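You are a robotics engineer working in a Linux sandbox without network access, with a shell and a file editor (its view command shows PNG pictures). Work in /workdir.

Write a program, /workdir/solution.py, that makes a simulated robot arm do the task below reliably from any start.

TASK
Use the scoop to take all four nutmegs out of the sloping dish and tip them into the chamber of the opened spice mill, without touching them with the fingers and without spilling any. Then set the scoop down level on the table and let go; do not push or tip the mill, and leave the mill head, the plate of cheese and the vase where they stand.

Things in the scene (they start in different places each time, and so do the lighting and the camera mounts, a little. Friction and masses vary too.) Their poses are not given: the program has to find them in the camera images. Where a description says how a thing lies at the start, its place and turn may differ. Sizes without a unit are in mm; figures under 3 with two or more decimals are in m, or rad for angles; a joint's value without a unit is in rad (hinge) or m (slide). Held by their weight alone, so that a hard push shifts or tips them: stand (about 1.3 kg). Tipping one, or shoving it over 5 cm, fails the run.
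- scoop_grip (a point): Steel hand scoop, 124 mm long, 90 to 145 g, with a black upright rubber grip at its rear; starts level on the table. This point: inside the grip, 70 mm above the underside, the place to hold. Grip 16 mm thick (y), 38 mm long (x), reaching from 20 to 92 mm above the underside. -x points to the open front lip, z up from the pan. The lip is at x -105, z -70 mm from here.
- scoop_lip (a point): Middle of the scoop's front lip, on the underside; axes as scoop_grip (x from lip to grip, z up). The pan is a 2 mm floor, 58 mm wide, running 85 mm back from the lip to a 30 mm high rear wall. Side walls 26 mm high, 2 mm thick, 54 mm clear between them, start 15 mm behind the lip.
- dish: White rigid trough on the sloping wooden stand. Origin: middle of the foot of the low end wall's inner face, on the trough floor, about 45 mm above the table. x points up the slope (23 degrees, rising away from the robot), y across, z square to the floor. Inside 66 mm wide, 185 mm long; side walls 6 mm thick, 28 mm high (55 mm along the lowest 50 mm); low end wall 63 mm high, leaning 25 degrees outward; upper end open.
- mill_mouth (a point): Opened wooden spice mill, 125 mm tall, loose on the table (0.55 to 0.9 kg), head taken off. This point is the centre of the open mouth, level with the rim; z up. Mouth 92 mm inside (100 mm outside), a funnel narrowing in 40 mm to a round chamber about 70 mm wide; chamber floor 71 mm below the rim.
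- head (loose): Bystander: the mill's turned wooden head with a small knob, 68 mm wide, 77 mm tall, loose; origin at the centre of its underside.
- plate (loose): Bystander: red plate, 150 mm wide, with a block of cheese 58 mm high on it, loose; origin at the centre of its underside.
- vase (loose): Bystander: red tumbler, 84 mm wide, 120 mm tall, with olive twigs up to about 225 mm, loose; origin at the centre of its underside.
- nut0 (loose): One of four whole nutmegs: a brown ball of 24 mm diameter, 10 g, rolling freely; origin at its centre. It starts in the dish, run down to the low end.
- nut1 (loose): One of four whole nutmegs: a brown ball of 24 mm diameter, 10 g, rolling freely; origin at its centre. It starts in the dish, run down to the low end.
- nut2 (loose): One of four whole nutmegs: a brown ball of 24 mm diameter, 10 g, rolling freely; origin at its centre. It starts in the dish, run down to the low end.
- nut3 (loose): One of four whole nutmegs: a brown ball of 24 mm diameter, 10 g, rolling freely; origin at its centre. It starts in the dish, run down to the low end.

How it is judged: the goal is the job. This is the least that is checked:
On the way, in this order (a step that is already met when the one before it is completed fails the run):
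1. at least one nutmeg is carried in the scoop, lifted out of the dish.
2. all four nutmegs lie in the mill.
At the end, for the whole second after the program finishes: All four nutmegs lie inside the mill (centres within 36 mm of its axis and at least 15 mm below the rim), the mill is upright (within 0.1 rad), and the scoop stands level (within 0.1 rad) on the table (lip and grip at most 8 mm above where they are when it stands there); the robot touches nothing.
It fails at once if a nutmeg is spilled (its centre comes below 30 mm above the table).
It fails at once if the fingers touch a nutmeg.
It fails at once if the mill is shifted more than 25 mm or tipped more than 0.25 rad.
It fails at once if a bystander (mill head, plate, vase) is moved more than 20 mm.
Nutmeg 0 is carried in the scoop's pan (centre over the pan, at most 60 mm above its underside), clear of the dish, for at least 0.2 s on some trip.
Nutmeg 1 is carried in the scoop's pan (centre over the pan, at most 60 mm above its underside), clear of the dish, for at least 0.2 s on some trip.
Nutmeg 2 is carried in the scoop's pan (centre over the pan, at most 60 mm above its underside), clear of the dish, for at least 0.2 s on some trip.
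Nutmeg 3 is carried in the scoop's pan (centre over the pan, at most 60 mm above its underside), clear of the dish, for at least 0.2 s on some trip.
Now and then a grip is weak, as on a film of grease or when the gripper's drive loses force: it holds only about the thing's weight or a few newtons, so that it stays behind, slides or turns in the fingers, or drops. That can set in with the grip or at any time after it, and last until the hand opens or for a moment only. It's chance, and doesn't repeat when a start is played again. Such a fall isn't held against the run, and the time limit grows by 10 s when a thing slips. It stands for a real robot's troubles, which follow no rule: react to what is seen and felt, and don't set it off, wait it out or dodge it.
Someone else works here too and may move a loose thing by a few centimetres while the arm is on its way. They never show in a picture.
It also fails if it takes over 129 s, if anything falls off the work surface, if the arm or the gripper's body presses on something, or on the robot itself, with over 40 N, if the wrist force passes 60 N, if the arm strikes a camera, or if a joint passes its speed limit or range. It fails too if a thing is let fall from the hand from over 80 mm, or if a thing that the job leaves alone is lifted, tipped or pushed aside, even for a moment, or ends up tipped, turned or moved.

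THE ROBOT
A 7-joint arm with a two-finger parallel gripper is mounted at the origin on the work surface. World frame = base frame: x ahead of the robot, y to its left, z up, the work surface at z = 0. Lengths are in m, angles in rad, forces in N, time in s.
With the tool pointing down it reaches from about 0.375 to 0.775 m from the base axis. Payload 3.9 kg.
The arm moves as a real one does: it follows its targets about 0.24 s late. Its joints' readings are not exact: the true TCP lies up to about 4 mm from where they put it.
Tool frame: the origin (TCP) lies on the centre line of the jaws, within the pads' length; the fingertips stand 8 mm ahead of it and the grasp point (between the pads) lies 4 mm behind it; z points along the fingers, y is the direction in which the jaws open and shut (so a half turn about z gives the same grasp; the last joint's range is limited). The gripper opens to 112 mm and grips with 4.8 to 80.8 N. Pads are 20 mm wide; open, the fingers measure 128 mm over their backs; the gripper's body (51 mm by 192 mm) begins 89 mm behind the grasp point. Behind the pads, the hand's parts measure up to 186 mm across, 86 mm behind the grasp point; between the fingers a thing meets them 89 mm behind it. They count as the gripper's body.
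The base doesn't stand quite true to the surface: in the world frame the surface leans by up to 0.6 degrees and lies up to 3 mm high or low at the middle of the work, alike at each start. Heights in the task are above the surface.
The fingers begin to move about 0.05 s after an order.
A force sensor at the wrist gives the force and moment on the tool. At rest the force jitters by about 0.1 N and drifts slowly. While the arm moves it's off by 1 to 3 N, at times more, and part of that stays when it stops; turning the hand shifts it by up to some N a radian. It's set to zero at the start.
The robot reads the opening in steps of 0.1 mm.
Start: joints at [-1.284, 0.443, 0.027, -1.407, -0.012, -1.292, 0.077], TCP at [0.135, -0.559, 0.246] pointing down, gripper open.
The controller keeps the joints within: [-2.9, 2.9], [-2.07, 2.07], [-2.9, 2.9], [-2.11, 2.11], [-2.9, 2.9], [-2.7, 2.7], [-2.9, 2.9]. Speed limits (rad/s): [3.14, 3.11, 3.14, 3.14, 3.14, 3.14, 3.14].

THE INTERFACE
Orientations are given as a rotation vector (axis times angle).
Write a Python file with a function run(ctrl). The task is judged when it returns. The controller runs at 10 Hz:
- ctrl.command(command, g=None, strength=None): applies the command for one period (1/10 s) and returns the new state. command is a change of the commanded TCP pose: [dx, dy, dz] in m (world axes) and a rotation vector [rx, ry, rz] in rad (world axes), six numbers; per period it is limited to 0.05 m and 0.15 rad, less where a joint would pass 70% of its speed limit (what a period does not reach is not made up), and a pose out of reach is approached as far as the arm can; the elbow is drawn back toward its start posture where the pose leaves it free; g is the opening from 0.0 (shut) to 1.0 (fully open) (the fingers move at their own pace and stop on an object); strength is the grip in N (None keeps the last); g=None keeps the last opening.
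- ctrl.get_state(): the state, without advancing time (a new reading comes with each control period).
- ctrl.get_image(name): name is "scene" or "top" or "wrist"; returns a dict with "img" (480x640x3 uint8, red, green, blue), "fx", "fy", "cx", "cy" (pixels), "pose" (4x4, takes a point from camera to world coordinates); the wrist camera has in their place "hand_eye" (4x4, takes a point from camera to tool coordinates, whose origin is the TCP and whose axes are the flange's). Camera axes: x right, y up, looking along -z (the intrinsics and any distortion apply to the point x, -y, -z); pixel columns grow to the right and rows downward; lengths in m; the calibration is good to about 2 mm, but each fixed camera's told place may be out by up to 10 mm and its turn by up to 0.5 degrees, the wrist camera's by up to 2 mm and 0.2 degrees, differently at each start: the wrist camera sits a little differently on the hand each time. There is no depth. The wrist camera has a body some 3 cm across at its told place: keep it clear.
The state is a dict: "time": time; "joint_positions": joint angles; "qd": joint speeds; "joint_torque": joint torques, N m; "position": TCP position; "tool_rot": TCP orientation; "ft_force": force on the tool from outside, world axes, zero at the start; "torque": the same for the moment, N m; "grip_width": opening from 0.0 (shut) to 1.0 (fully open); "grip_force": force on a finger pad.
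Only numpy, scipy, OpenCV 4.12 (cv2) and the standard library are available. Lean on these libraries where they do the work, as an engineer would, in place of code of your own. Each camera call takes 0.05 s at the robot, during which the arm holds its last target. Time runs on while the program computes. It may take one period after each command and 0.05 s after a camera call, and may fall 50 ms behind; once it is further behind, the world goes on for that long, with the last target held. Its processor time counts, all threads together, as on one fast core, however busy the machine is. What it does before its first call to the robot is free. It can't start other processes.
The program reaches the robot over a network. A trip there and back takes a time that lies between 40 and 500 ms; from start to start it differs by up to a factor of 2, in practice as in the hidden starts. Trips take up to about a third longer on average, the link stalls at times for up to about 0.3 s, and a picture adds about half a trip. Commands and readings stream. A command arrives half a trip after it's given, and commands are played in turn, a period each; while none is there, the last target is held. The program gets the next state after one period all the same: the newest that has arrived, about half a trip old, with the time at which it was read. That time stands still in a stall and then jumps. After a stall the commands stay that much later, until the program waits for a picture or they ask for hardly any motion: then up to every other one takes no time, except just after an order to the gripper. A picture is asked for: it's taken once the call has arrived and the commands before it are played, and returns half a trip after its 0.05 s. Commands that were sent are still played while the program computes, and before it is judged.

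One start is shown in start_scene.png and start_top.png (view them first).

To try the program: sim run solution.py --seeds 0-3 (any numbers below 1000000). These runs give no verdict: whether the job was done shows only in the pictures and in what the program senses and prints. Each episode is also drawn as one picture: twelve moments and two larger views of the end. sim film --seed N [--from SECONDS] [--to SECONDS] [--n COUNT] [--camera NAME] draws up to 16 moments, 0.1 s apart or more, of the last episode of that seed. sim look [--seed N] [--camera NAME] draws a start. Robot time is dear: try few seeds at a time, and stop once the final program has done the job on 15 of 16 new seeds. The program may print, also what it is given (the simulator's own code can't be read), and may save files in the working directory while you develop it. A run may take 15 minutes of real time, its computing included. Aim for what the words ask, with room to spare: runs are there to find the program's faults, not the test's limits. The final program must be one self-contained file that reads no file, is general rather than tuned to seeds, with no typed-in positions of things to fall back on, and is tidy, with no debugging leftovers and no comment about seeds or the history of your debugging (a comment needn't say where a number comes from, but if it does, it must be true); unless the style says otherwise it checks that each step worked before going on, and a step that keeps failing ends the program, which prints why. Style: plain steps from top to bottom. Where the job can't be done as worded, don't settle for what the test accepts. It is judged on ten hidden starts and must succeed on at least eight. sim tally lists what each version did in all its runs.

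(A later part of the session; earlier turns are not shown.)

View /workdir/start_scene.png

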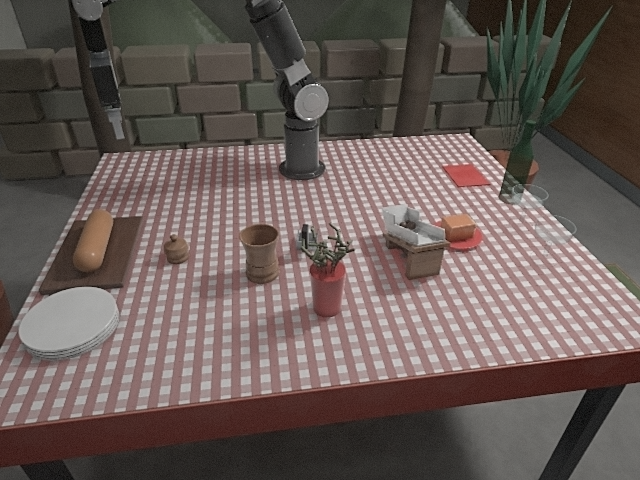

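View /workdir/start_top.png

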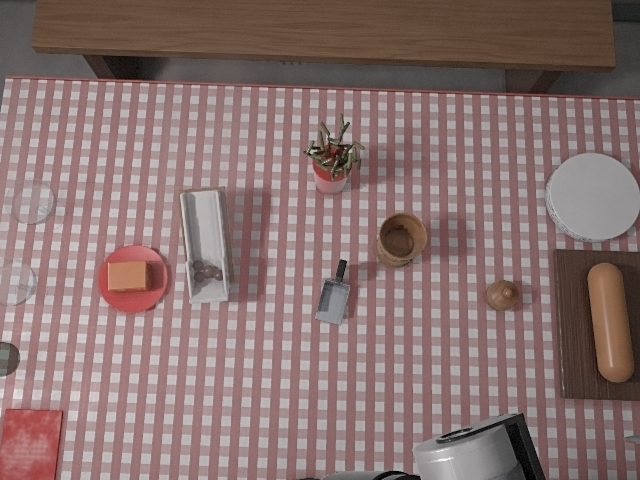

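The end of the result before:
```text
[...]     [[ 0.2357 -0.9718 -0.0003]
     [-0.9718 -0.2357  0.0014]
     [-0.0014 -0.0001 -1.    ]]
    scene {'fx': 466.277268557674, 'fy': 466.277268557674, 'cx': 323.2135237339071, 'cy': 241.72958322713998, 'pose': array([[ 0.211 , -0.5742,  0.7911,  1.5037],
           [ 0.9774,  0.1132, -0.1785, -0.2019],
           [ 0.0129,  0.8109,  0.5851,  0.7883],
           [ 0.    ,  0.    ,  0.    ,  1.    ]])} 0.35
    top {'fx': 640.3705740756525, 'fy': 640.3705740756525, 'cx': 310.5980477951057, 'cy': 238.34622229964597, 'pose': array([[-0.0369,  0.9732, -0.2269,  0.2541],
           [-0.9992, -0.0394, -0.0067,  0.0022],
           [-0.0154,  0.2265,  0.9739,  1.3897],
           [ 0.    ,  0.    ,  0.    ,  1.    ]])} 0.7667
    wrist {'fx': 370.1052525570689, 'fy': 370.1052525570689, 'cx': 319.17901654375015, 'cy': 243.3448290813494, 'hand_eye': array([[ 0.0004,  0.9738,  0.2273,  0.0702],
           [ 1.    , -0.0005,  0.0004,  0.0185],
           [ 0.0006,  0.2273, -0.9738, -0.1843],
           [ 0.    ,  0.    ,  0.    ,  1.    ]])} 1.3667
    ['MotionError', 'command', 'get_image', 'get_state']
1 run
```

```bash
cd /workdir; cat > lib0.py <<'E'
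import numpy as np, pickle
from scipy.spatial.transform import Rotation as R
np.set_printoptions(precision=4,suppress=True,linewidth=150)
def back(im,u,v,z):
    T=im['pose']; d=T[:3,:3]@np.array([(u-im['cx'])/im['fx'],-(v-im['cy'])/im['fy'],-1])
    return T[:3,3]+d*(z-T[2,3])/d[2]
def down(yaw): return R.from_euler('z',yaw)*R.from_euler('x',np.pi)
class Arm:
    def __init__(s,c):
        s.c=c; s.s=c.get_state(); s.p=s.s['position'].copy(); s.r=R.from_rotvec(s.s['tool_rot']); s.log=[]; s.shots=[]
    def step(s,p,r,**k):
        s.s=s.c.command(np.r_[p-s.p,(r*s.r.inv()).as_rotvec()],**k); s.p=p.copy(); s.r=r
        s.log.append(dict(s.s,cp=p.copy(),cr=r.as_rotvec()))
    def move(s,p,r=None,v=.25,w=.8):
        r=s.r if r is None else r; p=np.array(p,float); p0,r0=s.p,s.r; rv=(r*r0.inv()).as_rotvec()
        n=max(3,int(np.ceil(15*max(np.linalg.norm(p-p0)/v,np.linalg.norm(rv)/w))))
        for i in range(1,n+1):
            t=i/n; t=t*t*(3-2*t); s.step(p0+(p-p0)*t,R.from_rotvec(rv*t)*r0)
    def wait(s,n,**k):
        for i in range(n): s.step(s.p,s.r,**k)
    def shot(s,name='wrist'):
        s.wait(6); im=s.c.get_image(name); s.wait(1); im['s']=s.s; im['name']=name; s.shots.append(im)
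        print(len(s.shots)-1,s.s['time'],s.s['position'],s.s['position']-s.p,(R.from_rotvec(s.s['tool_rot'])*s.r.inv()).as_rotvec(),s.s['ft_force'],s.s['joint_positions'])
        return im
E
cat lib0.py > p1.py; cat >> p1.py <<'E'
def run(ctrl):
    a=Arm(ctrl); t=a.shot('top'); a.shot('scene')
    g=back(t,303,281,.092); l=back(t,321,331,0); d=back(t,422,250,.08); m=back(t,185,265,.125)
    print(g,l,d,m)
    a.move([.3,-.45,.33])
    a.move([d[0],d[1],.28],down(-np.pi/2)); a.shot()
    a.move([d[0]+.02,d[1],.2]); a.shot()
    a.move([d[0],d[1]+.03,.25],down(0)); a.shot()
    a.move([g[0]-.02,g[1],.25],down(-np.pi/2)); a.shot()
    yaw=np.arctan2(*(g-l)[1::-1])
    a.move([g[0],g[1],.14],down(yaw-np.pi/2)); a.shot()
    a.move([g[0],g[1],.30]); 
    a.move([m[0],m[1],.28],down(-np.pi/2)); a.shot()
    pickle.dump((a.shots,a.log),open('d/p1.pkl','wb'))
E
sim run p1.py --seeds 1; python3 -c "
import pickle,cv2,numpy as np
s,l=pickle.load(open('d/p1.pkl','rb'))
im=[x['img'][...,::-1] for x in s[2:]]
cv2.imwrite('m.png',np.vstack([np.hstack(im[0:3]),np.hstack(im[3:6])]))"
```

View /workdir/m.png

```text
seed 1: ran (24.5 s)
  peaks (forces smoothed over 0.04 s; joint_speed as a share of its limit): {'wrist_N': 1.13, 'joint_speed': 0.31}
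  printed:
    0 1.1 [ 0.1354 -0.5584  0.2458] [-0.  0.  0.] [ 0.  0. -0.] [-0.0503 -0.0018  0.0219] [-1.2841  0.4435  0.0275 -1.4081 -0.0121 -1.2916  0.077 ]
    1 2.3417 [ 0.1354 -0.5584  0.2458] [-0.0001  0.      0.    ] [ 0.      0.     -0.0001] [-0.0934  0.0266  0.0178] [-1.2841  0.4435  0.0275 -1.4081 -0.0121 -1.2916  0.077 ]
    [0.4674 0.0299 0.092 ] [ 0.3721 -0.0031  0.    ] [ 0.525  -0.2201  0.08  ] [0.504  0.2658 0.125 ]
    2 6.9083 [ 0.5249 -0.2207  0.2808] [-0.     -0.0006  0.0008] [-0.0022  0.0003 -0.0009] [-0.0727  0.1001  0.0445] [-0.4071  0.3975  0.1154 -1.381  -0.0478 -1.3652  1.2809]
    3 8.625 [ 0.5447 -0.2206  0.2007] [-0.0002 -0.0005  0.0007] [-0.0019  0.0005 -0.0007] [-0.0706  0.0558  0.1368] [-0.3711  0.4911  0.0804 -1.4533 -0.0428 -1.1987  1.2869]
    4 12.9333 [ 0.525  -0.1904  0.2525] [ 0.     -0.0003  0.0025] [-0.0015 -0.0045  0.0001] [0.2895 0.995  0.0158] [-0.4043  0.3768  0.1775 -1.4862 -0.0683 -1.28   -0.2198]
    5 17.175 [0.4474 0.0295 0.2506] [-0.     -0.0004  0.0006] [-0.0014  0.0002 -0.0002] [-0.1394 -0.0108 -0.0149] [ 0.2113  0.199  -0.0687 -1.7425  0.0131 -1.2009  1.7102]
    6 19.1 [0.4675 0.0306 0.1405] [0.     0.0006 0.0005] [ 0.0003 -0.      0.001 ] [0.1939 0.0107 0.0143] [ 0.1715  0.349  -0.0301 -1.8617  0.0131 -0.931   1.3711]
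    7 22.9083 [0.5041 0.2655 0.2808] [ 0.0002 -0.0003  0.0008] [-0.0025 -0.0008  0.0011] [0.1204 0.0979 0.1981] [ 0.5124  0.408   0.062  -1.3674 -0.0277 -1.3677  2.1446]
seed 1 drawn, picture: /workdir/pics/film_2_1.png
1 run
```

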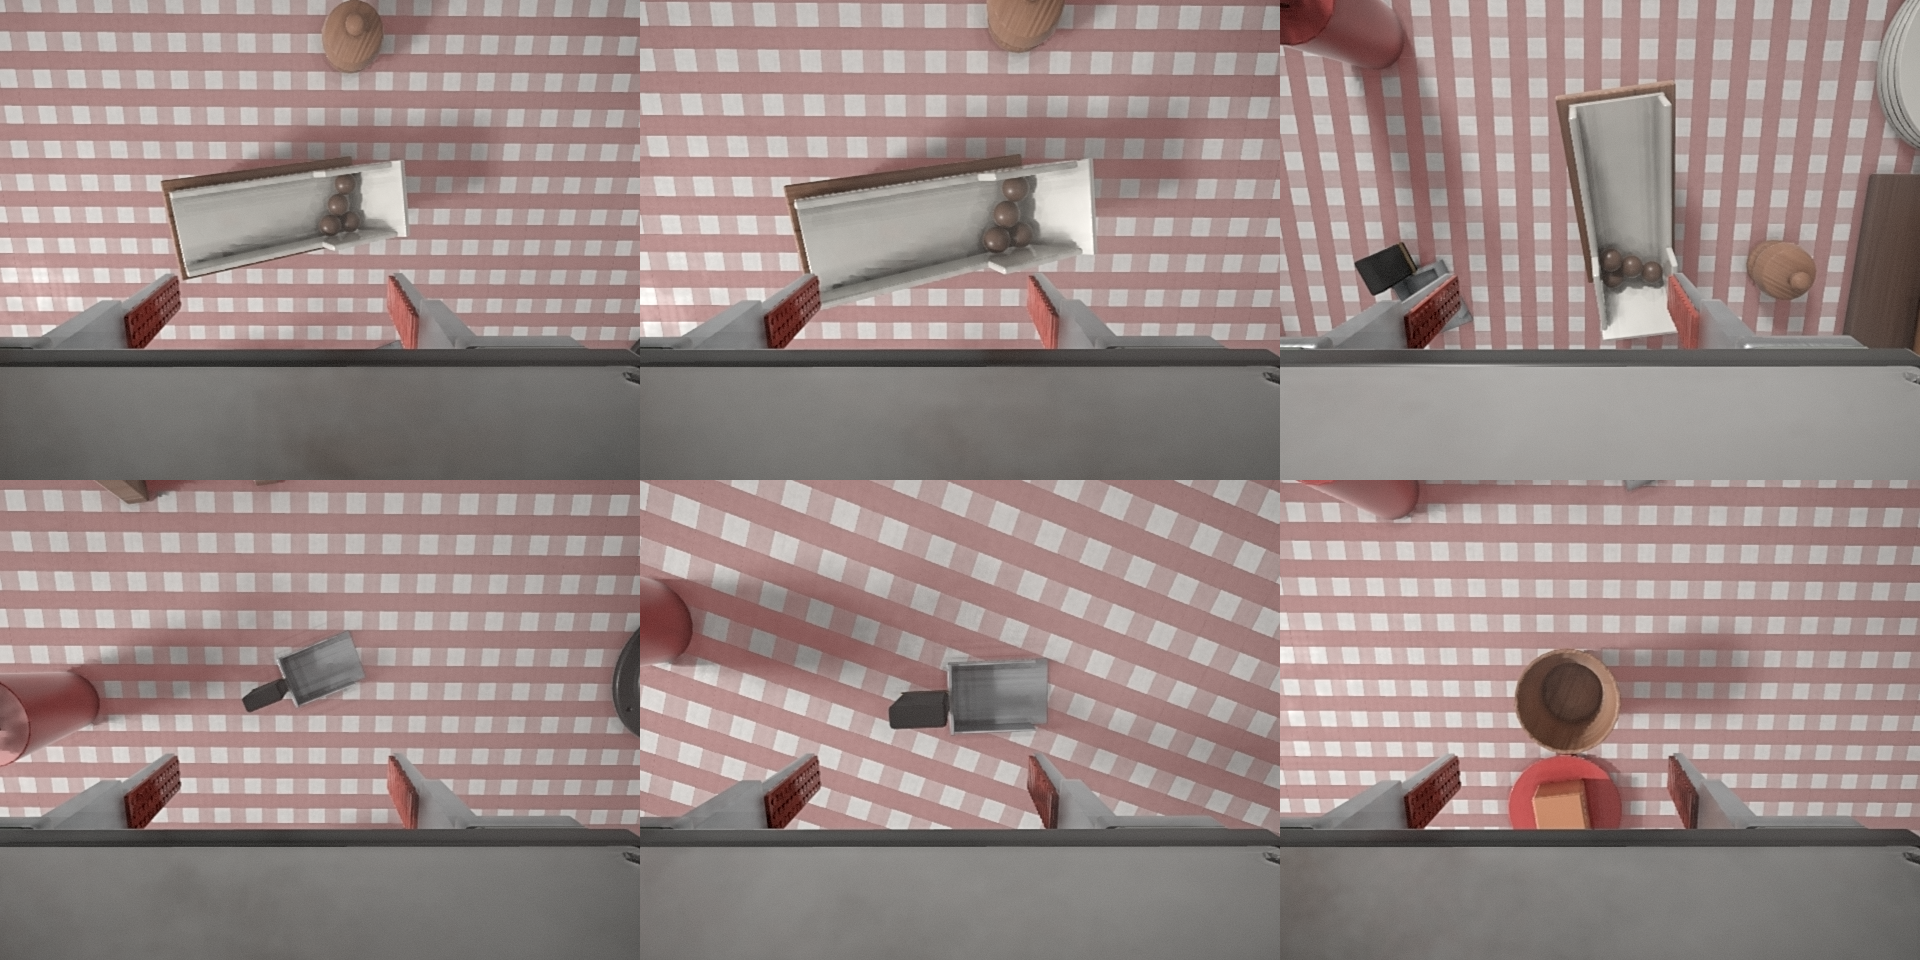

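```bash
cd /workdir; python3 -c "
import pickle,cv2,numpy as np
from scipy.spatial.transform import Rotation as R
np.set_printoptions(precision=4,suppress=True,linewidth=150)
s,l=pickle.load(open('d/p1.pkl','rb'))
z=lambda i,x,y,w,h,k: cv2.resize(s[i]['img'][y:y+h,x:x+w,::-1],None,fx=k,fy=k,interpolation=cv2.INTER_CUBIC)
cv2.imwrite('m.png',np.vstack([z(3,120,140,360,180,4),np.hstack([z(6,240,155,180,120,4),z(4,300,230,180,120,4)]),np.hstack([z(1,180,210,90,105,4),z(1,280,200,90,105,4),z(0,370,190,90,105,4),z(0,270,245,90,105,4)])]))
for x in l[40:100]: print(round(x['time'],2),x['position'],x['cp'],x['ft_force'],x['torque'])
"
```

View /workdir/m.png

```text
5.06 [ 0.3807 -0.3687  0.3143] [ 0.4764 -0.2698  0.2908] [-0.9012 -0.0766 -0.1116] [-0.0107  0.0019 -0.005 ]
5.14 [ 0.394  -0.3551  0.3121] [ 0.4898 -0.256   0.2878] [ 0.2166 -0.3086  0.2018] [ 0.0016 -0.0011 -0.0016]
5.24 [ 0.4104 -0.3384  0.3104] [ 0.5016 -0.244   0.2852] [ 0.233   0.5816 -0.8019] [ 0.0097  0.0023 -0.0057]
5.34 [ 0.4268 -0.3215  0.3088] [ 0.5113 -0.2341  0.283 ] [-0.411  -0.491   0.2749] [ 0.0063 -0.0002  0.0031]
5.46 [ 0.4449 -0.3017  0.3042] [ 0.5187 -0.2265  0.2814] [0.1793 0.0554 0.1611] [ 0.0166 -0.01    0.0073]
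5.56 [ 0.4588 -0.2851  0.2992] [ 0.5233 -0.2218  0.2804] [0.7374 0.1288 0.0678] [ 0.0332  0.0114 -0.0084]
5.65 [ 0.4718 -0.2713  0.2959] [ 0.525  -0.2201  0.28  ] [ 0.603   0.2871 -0.6404] [ 0.0319 -0.0115 -0.0079]
5.75 [ 0.4849 -0.2579  0.293 ] [ 0.525  -0.2201  0.28  ] [ 0.2416  1.1082 -0.4061] [ 0.0203 -0.0119 -0.0008]
5.86 [ 0.4973 -0.245   0.2903] [ 0.525  -0.2201  0.28  ] [0.2403 0.0859 0.0772] [ 0.025  -0.0177 -0.0026]
5.94 [ 0.5052 -0.2367  0.2885] [ 0.525  -0.2201  0.28  ] [-0.0065  0.2044 -0.2773] [ 0.0305 -0.0253 -0.0015]
6.04 [ 0.5132 -0.2292  0.2865] [ 0.525  -0.2201  0.28  ] [ 0.2475 -0.0134  0.3467] [ 0.0317 -0.0188  0.0068]
6.15 [ 0.5196 -0.2237  0.2839] [ 0.525  -0.2201  0.28  ] [ 0.2573  0.3856 -0.1208] [ 0.0265 -0.0268  0.0008]
6.24 [ 0.5229 -0.2207  0.2822] [ 0.525  -0.2201  0.28  ] [-0.0289  0.3723  0.1241] [ 0.0219 -0.0113 -0.0007]
6.91 [ 0.5249 -0.2207  0.2808] [ 0.525  -0.2201  0.28  ] [-0.0727  0.1001  0.0445] [ 0.0072 -0.0028 -0.0017]
6.97 [ 0.5249 -0.2206  0.2807] [ 0.527  -0.2201  0.2717] [0.0418 0.156  0.192 ] [ 0.0064 -0.0024  0.0025]
7.1 [ 0.525  -0.2205  0.2806] [ 0.532  -0.2201  0.2518] [0.0497 0.0444 0.0631] [ 0.0081 -0.0006 -0.0028]
7.19 [ 0.5249 -0.2205  0.2806] [ 0.5379 -0.2201  0.2282] [-0.09    0.0655  0.0742] [ 0.0033  0.003  -0.0052]
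7.29 [ 0.5249 -0.2205  0.2806] [ 0.5429 -0.2201  0.2083] [ 0.06   -0.0936  0.2289] [ 0.0009 -0.0057 -0.0025]
7.39 [ 0.5263 -0.2208  0.2796] [ 0.545  -0.2201  0.2   ] [-0.622  -0.212   0.3874] [ 0.0122  0.036  -0.0034]
7.51 [ 0.5305 -0.2216  0.2725] [ 0.545  -0.2201  0.2   ] [ 0.1079 -0.5931  0.845 ] [-0.0069 -0.023   0.0049]
7.59 [ 0.5319 -0.2211  0.2624] [ 0.545  -0.2201  0.2   ] [-0.5207 -0.0284  0.2958] [0.012  0.0307 0.0062]
7.72 [ 0.5361 -0.2207  0.2429] [ 0.545  -0.2201  0.2   ] [-0.1035 -0.0525  0.6196] [-0.0027  0.0118 -0.0058]
7.8 [ 0.5395 -0.2204  0.2288] [ 0.545  -0.2201  0.2   ] [-0.4617 -0.2082  0.4531] [-0.0018 -0.0026 -0.0058]
7.91 [ 0.5426 -0.2199  0.2138] [ 0.545  -0.2201  0.2   ] [-0.1398 -0.1011 -0.4661] [ 0.0121 -0.0104 -0.0045]
8.0 [ 0.5438 -0.2198  0.2066] [ 0.545  -0.2201  0.2   ] [-0.1353  0.2127 -0.3031] [-0.0016 -0.0025 -0.0007]
8.62 [ 0.5447 -0.2206  0.2007] [ 0.545  -0.2201  0.2   ] [-0.0706  0.0558  0.1368] [ 0.008   0.0082 -0.0127]
8.68 [ 0.5447 -0.2206  0.2006] [ 0.5449 -0.22    0.2002] [-0.2043  0.0213  0.0907] [ 0.0047  0.0082 -0.0046]
8.82 [ 0.5447 -0.2205  0.2005] [ 0.5447 -0.2197  0.2006] [-0.196   0.0088  0.1475] [ 0.0041  0.0038 -0.0049]
8.95 [ 0.5447 -0.2204  0.2005] [ 0.5444 -0.2193  0.2014] [-0.1878  0.0615  0.101 ] [0.0034 0.0037 0.0008]
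9.03 [ 0.5447 -0.2204  0.2004] [ 0.544  -0.2186  0.2024] [-0.1028 -0.0373  0.0619] [ 0.0061  0.0046 -0.0064]
9.13 [ 0.5446 -0.2203  0.2004] [ 0.5435 -0.2179  0.2037] [-0.1941 -0.0082  0.1548] [ 0.0043  0.0124 -0.0071]
9.26 [ 0.5445 -0.2202  0.2004] [ 0.5429 -0.217   0.2052] [-0.1043  0.0969  0.2303] [-0.0006  0.0032 -0.0009]
9.32 [ 0.5445 -0.2202  0.2004] [ 0.5422 -0.216   0.2069] [-0.2065  0.1459  0.1706] [ 0.0047 -0.0004 -0.0059]
9.42 [ 0.5445 -0.2203  0.2004] [ 0.5414 -0.2148  0.2088] [-0.1574  0.1392 -0.0514] [0.0051 0.0001 0.0001]
9.53 [ 0.5445 -0.2202  0.2003] [ 0.5406 -0.2136  0.2108] [-0.306   0.0202  0.0596] [-0.0161  0.0087 -0.0059]
9.63 [ 0.5456 -0.2183  0.2003] [ 0.5398 -0.2123  0.213 ] [-0.0241 -0.3315 -0.0133] [-0.0142 -0.0238 -0.0061]
9.73 [ 0.5462 -0.2155  0.2009] [ 0.5389 -0.2109  0.2152] [0.325  0.267  0.1288] [ 0.0284 -0.0069 -0.0061]
9.84 [ 0.5456 -0.2145  0.2025] [ 0.5379 -0.2095  0.2176] [ 0.1286 -0.1639  0.2524] [ 0.0018 -0.0027  0.0014]
9.95 [ 0.5448 -0.2134  0.2044] [ 0.5369 -0.2081  0.22  ] [ 0.101  -0.023  -0.3208] [0.0088 0.001  0.0081]
10.04 [ 0.5441 -0.2124  0.2061] [ 0.5359 -0.2066  0.2225] [ 0.5993 -0.0775  0.2024] [ 0.0025  0.006  -0.001 ]
10.14 [ 0.5434 -0.2111  0.2081] [ 0.535  -0.2051  0.225 ] [ 0.5879 -0.2432  0.3096] [0.0002 0.0124 0.0038]
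10.24 [ 0.5425 -0.2099  0.2103] [ 0.534  -0.2036  0.2275] [0.2265 0.0864 0.4158] [ 0.0025 -0.003   0.0027]
10.35 [ 0.5415 -0.2084  0.2127] [ 0.533  -0.2021  0.23  ] [ 0.4534 -0.1199  0.1865] [-0.0002  0.0006  0.0092]
10.43 [ 0.5408 -0.2072  0.2146] [ 0.532  -0.2007  0.2324] [0.2528 0.2581 0.3941] [ 0.0014  0.0035 -0.0017]
10.52 [ 0.54   -0.206   0.2166] [ 0.531  -0.1992  0.2348] [ 0.4609 -0.3229 -0.2984] [ 0.0054  0.0045 -0.    ]
10.62 [ 0.5389 -0.2044  0.2193] [ 0.5301 -0.1979  0.237 ] [ 0.8805  0.0173 -0.6596] [0.003  0.0044 0.0048]
10.75 [ 0.5377 -0.2026  0.2224] [ 0.5293 -0.1966  0.2392] [ 0.2686  0.502  -0.4001] [-0.0047  0.0057  0.0107]
10.85 [ 0.5367 -0.2011  0.2249] [ 0.5285 -0.1954  0.2412] [-0.1062  0.9222  0.3492] [0.0045 0.0025 0.0036]
10.95 [ 0.5357 -0.1996  0.2274] [ 0.5277 -0.1942  0.2431] [0.5113 0.8314 0.5267] [ 0.0069 -0.0055  0.0038]
11.05 [ 0.5348 -0.1982  0.2298] [ 0.527  -0.1932  0.2448] [-0.0562  0.4438  0.4671] [0.0007 0.0015 0.0135]
11.14 [ 0.534  -0.1969  0.232 ] [ 0.5264 -0.1923  0.2463] [ 0.3879  0.5811 -0.2031] [0.0019 0.0054 0.0089]
11.23 [ 0.5331 -0.1956  0.2341] [ 0.5259 -0.1915  0.2476] [0.2997 0.8528 0.1445] [0.0031 0.0018 0.0073]
11.32 [ 0.5323 -0.1944  0.2361] [ 0.5255 -0.1909  0.2486] [0.2238 1.211  0.0201] [ 0.0013 -0.      0.0156]
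11.45 [ 0.5313 -0.1929  0.2386] [ 0.5252 -0.1905  0.2494] [ 0.4637  0.413  -0.1231] [-0.0061  0.0002  0.0145]
11.55 [ 0.5306 -0.1918  0.2405] [ 0.525  -0.1902  0.2498] [0.2505 0.5642 0.363 ] [ 0.0076 -0.0003  0.0129]
11.65 [ 0.5299 -0.1909  0.2422] [ 0.525  -0.1901  0.25  ] [0.2829 0.4394 0.0443] [0.0094 0.0071 0.0057]
11.73 [ 0.5293 -0.1906  0.2435] [ 0.525  -0.1901  0.25  ] [ 0.4723  0.5986 -0.0992] [0.0087 0.0116 0.0174]
11.78 [ 0.529  -0.1906  0.244 ] [ 0.525  -0.1901  0.25  ] [ 0.2513  0.806  -0.1125] [0.0103 0.0089 0.0215]
11.94 [ 0.5279 -0.1904  0.2457] [ 0.525  -0.1901  0.25  ] [0.5784 0.5672 0.0514] [ 0.0066 -0.0178  0.0128]
12.05 [ 0.5269 -0.1903  0.2469] [ 0.525  -0.1901  0.25  ] [0.6516 0.8771 0.0222] [ 0.022  -0.0101  0.0147]
```

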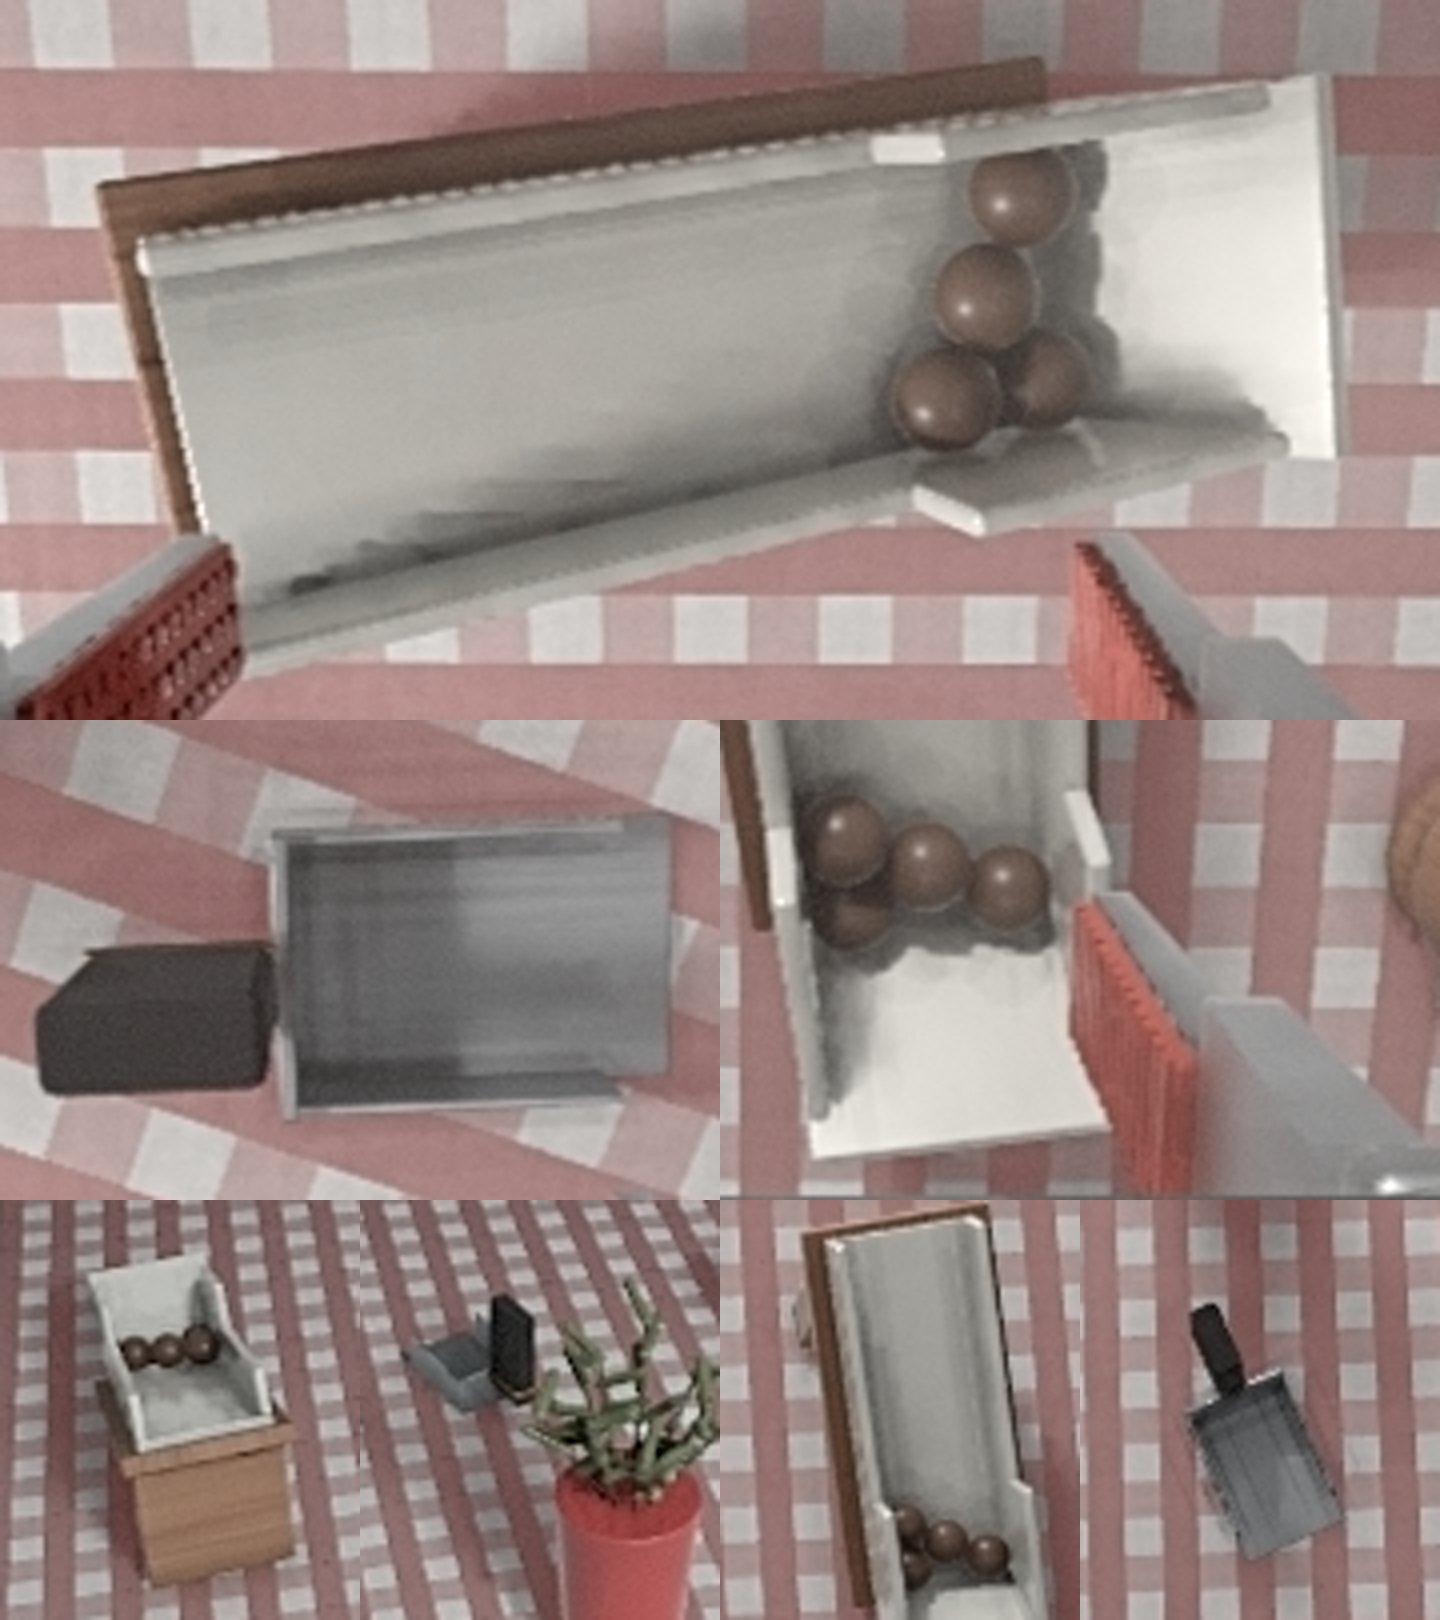

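```bash
cd /workdir; mkdir -p looks; for s in $(seq 10 39); do f=$(sim look --seed $s --camera top | awk '{print $2}'); mv $f looks/t$s.png; done; for i in 1 2 3 4 5 6; do cp pics/look_$i.png looks/t0$i.png; done
python3 -c "
import cv2,numpy as np,glob
im=[cv2.imread(f)[90:370,60:560] for f in sorted(glob.glob('looks/*'))[6:30]]
cv2.imwrite('m.png',np.vstack([np.hstack(im[i:i+4]) for i in range(0,24,4)]))
"
```

View /workdir/m.png

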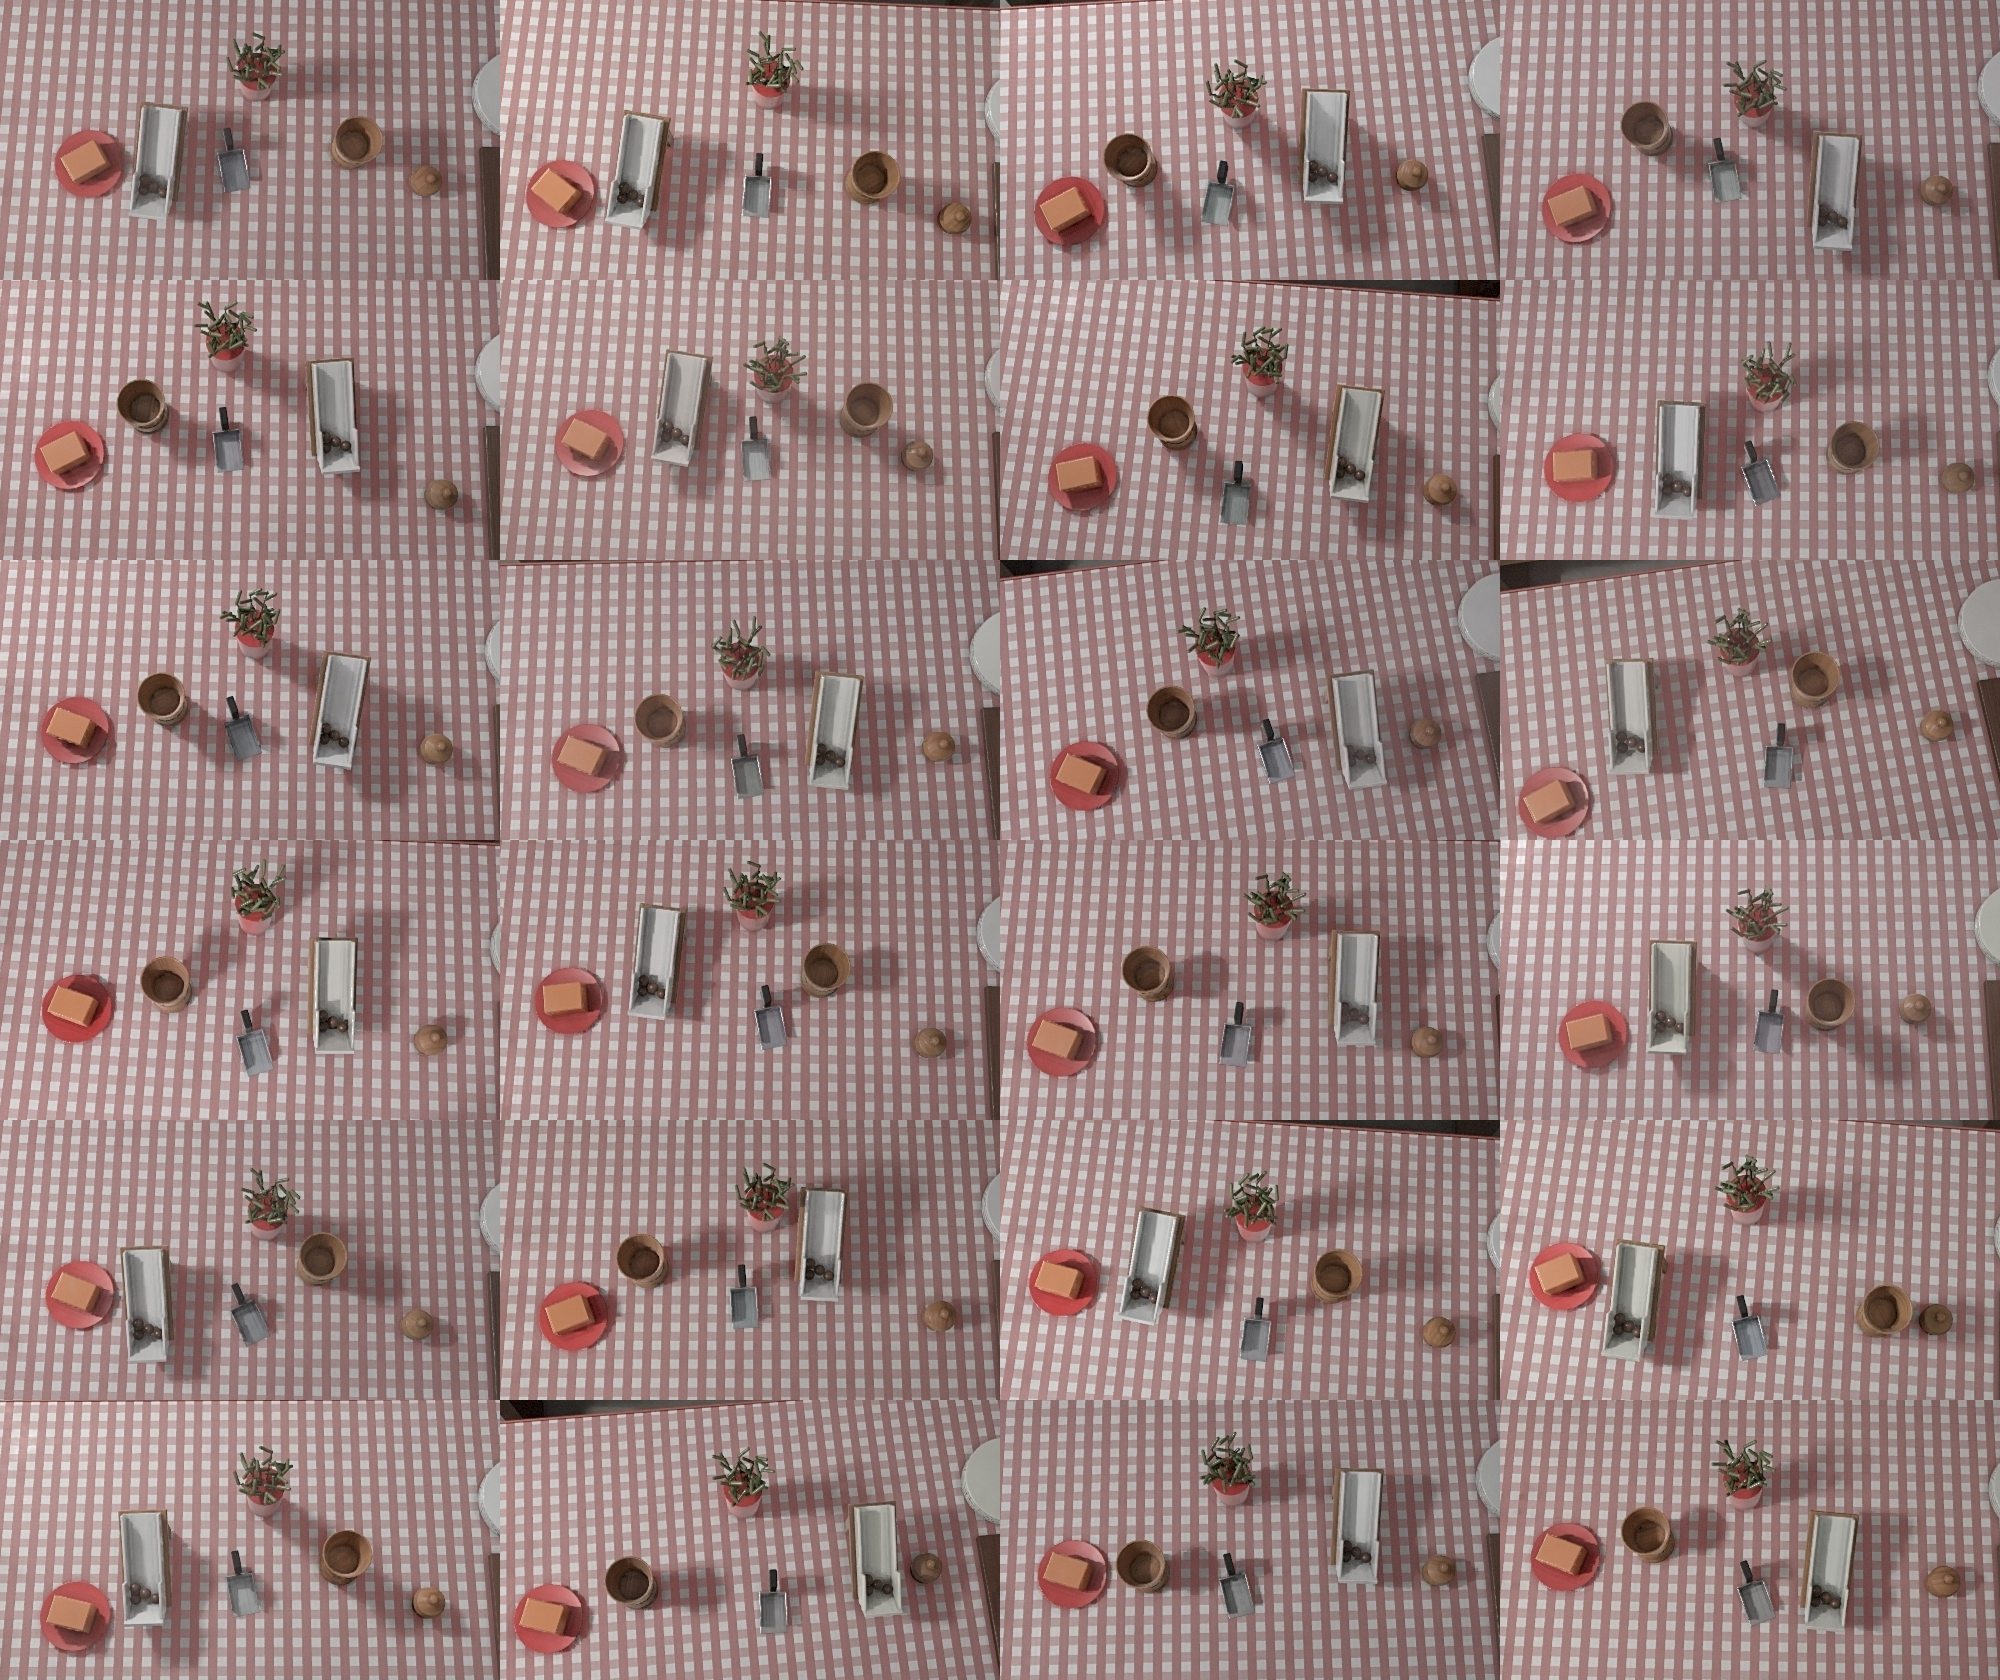

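```bash
cd /workdir; cat > t1.py <<'E'
import cv2,numpy as np,glob,pickle
def maps(img):
    f=cv2.GaussianBlur(img.astype(np.float32),(0,0),1.0)+4
    r,g,b=f[...,0],f[...,1],f[...,2]
    return (r-g)/(r+g),(g-b)/(g+b),g
def vis(img):
    a,c,g=maps(img)
    o=np.zeros(img.shape,np.uint8)
    o[a<.04]=(200,200,200); o[(a<.06)&(g<.35*np.median(g[a<.04]))]=(255,0,0); o[(a>.05)&(c>.045)]=(0,120,200); o[(a<.03)&(c>.06)]=(0,255,0); o[(a>.25)&(c<.045)]=(0,0,255)
    return o
im=[vis(cv2.imread(f)[...,::-1])[90:370,60:560] for f in sorted(glob.glob('looks/*'))[6:22]]
s,l=pickle.load(open('d/p1.pkl','rb'))
im+=[cv2.resize(vis(s[i]['img'])[:358],(500,280)) for i in (2,5,6,7)]
cv2.imwrite('m.png',np.vstack([np.hstack(im[i:i+4]) for i in range(0,20,4)]))
E
python3 t1.py
```

View /workdir/m.png

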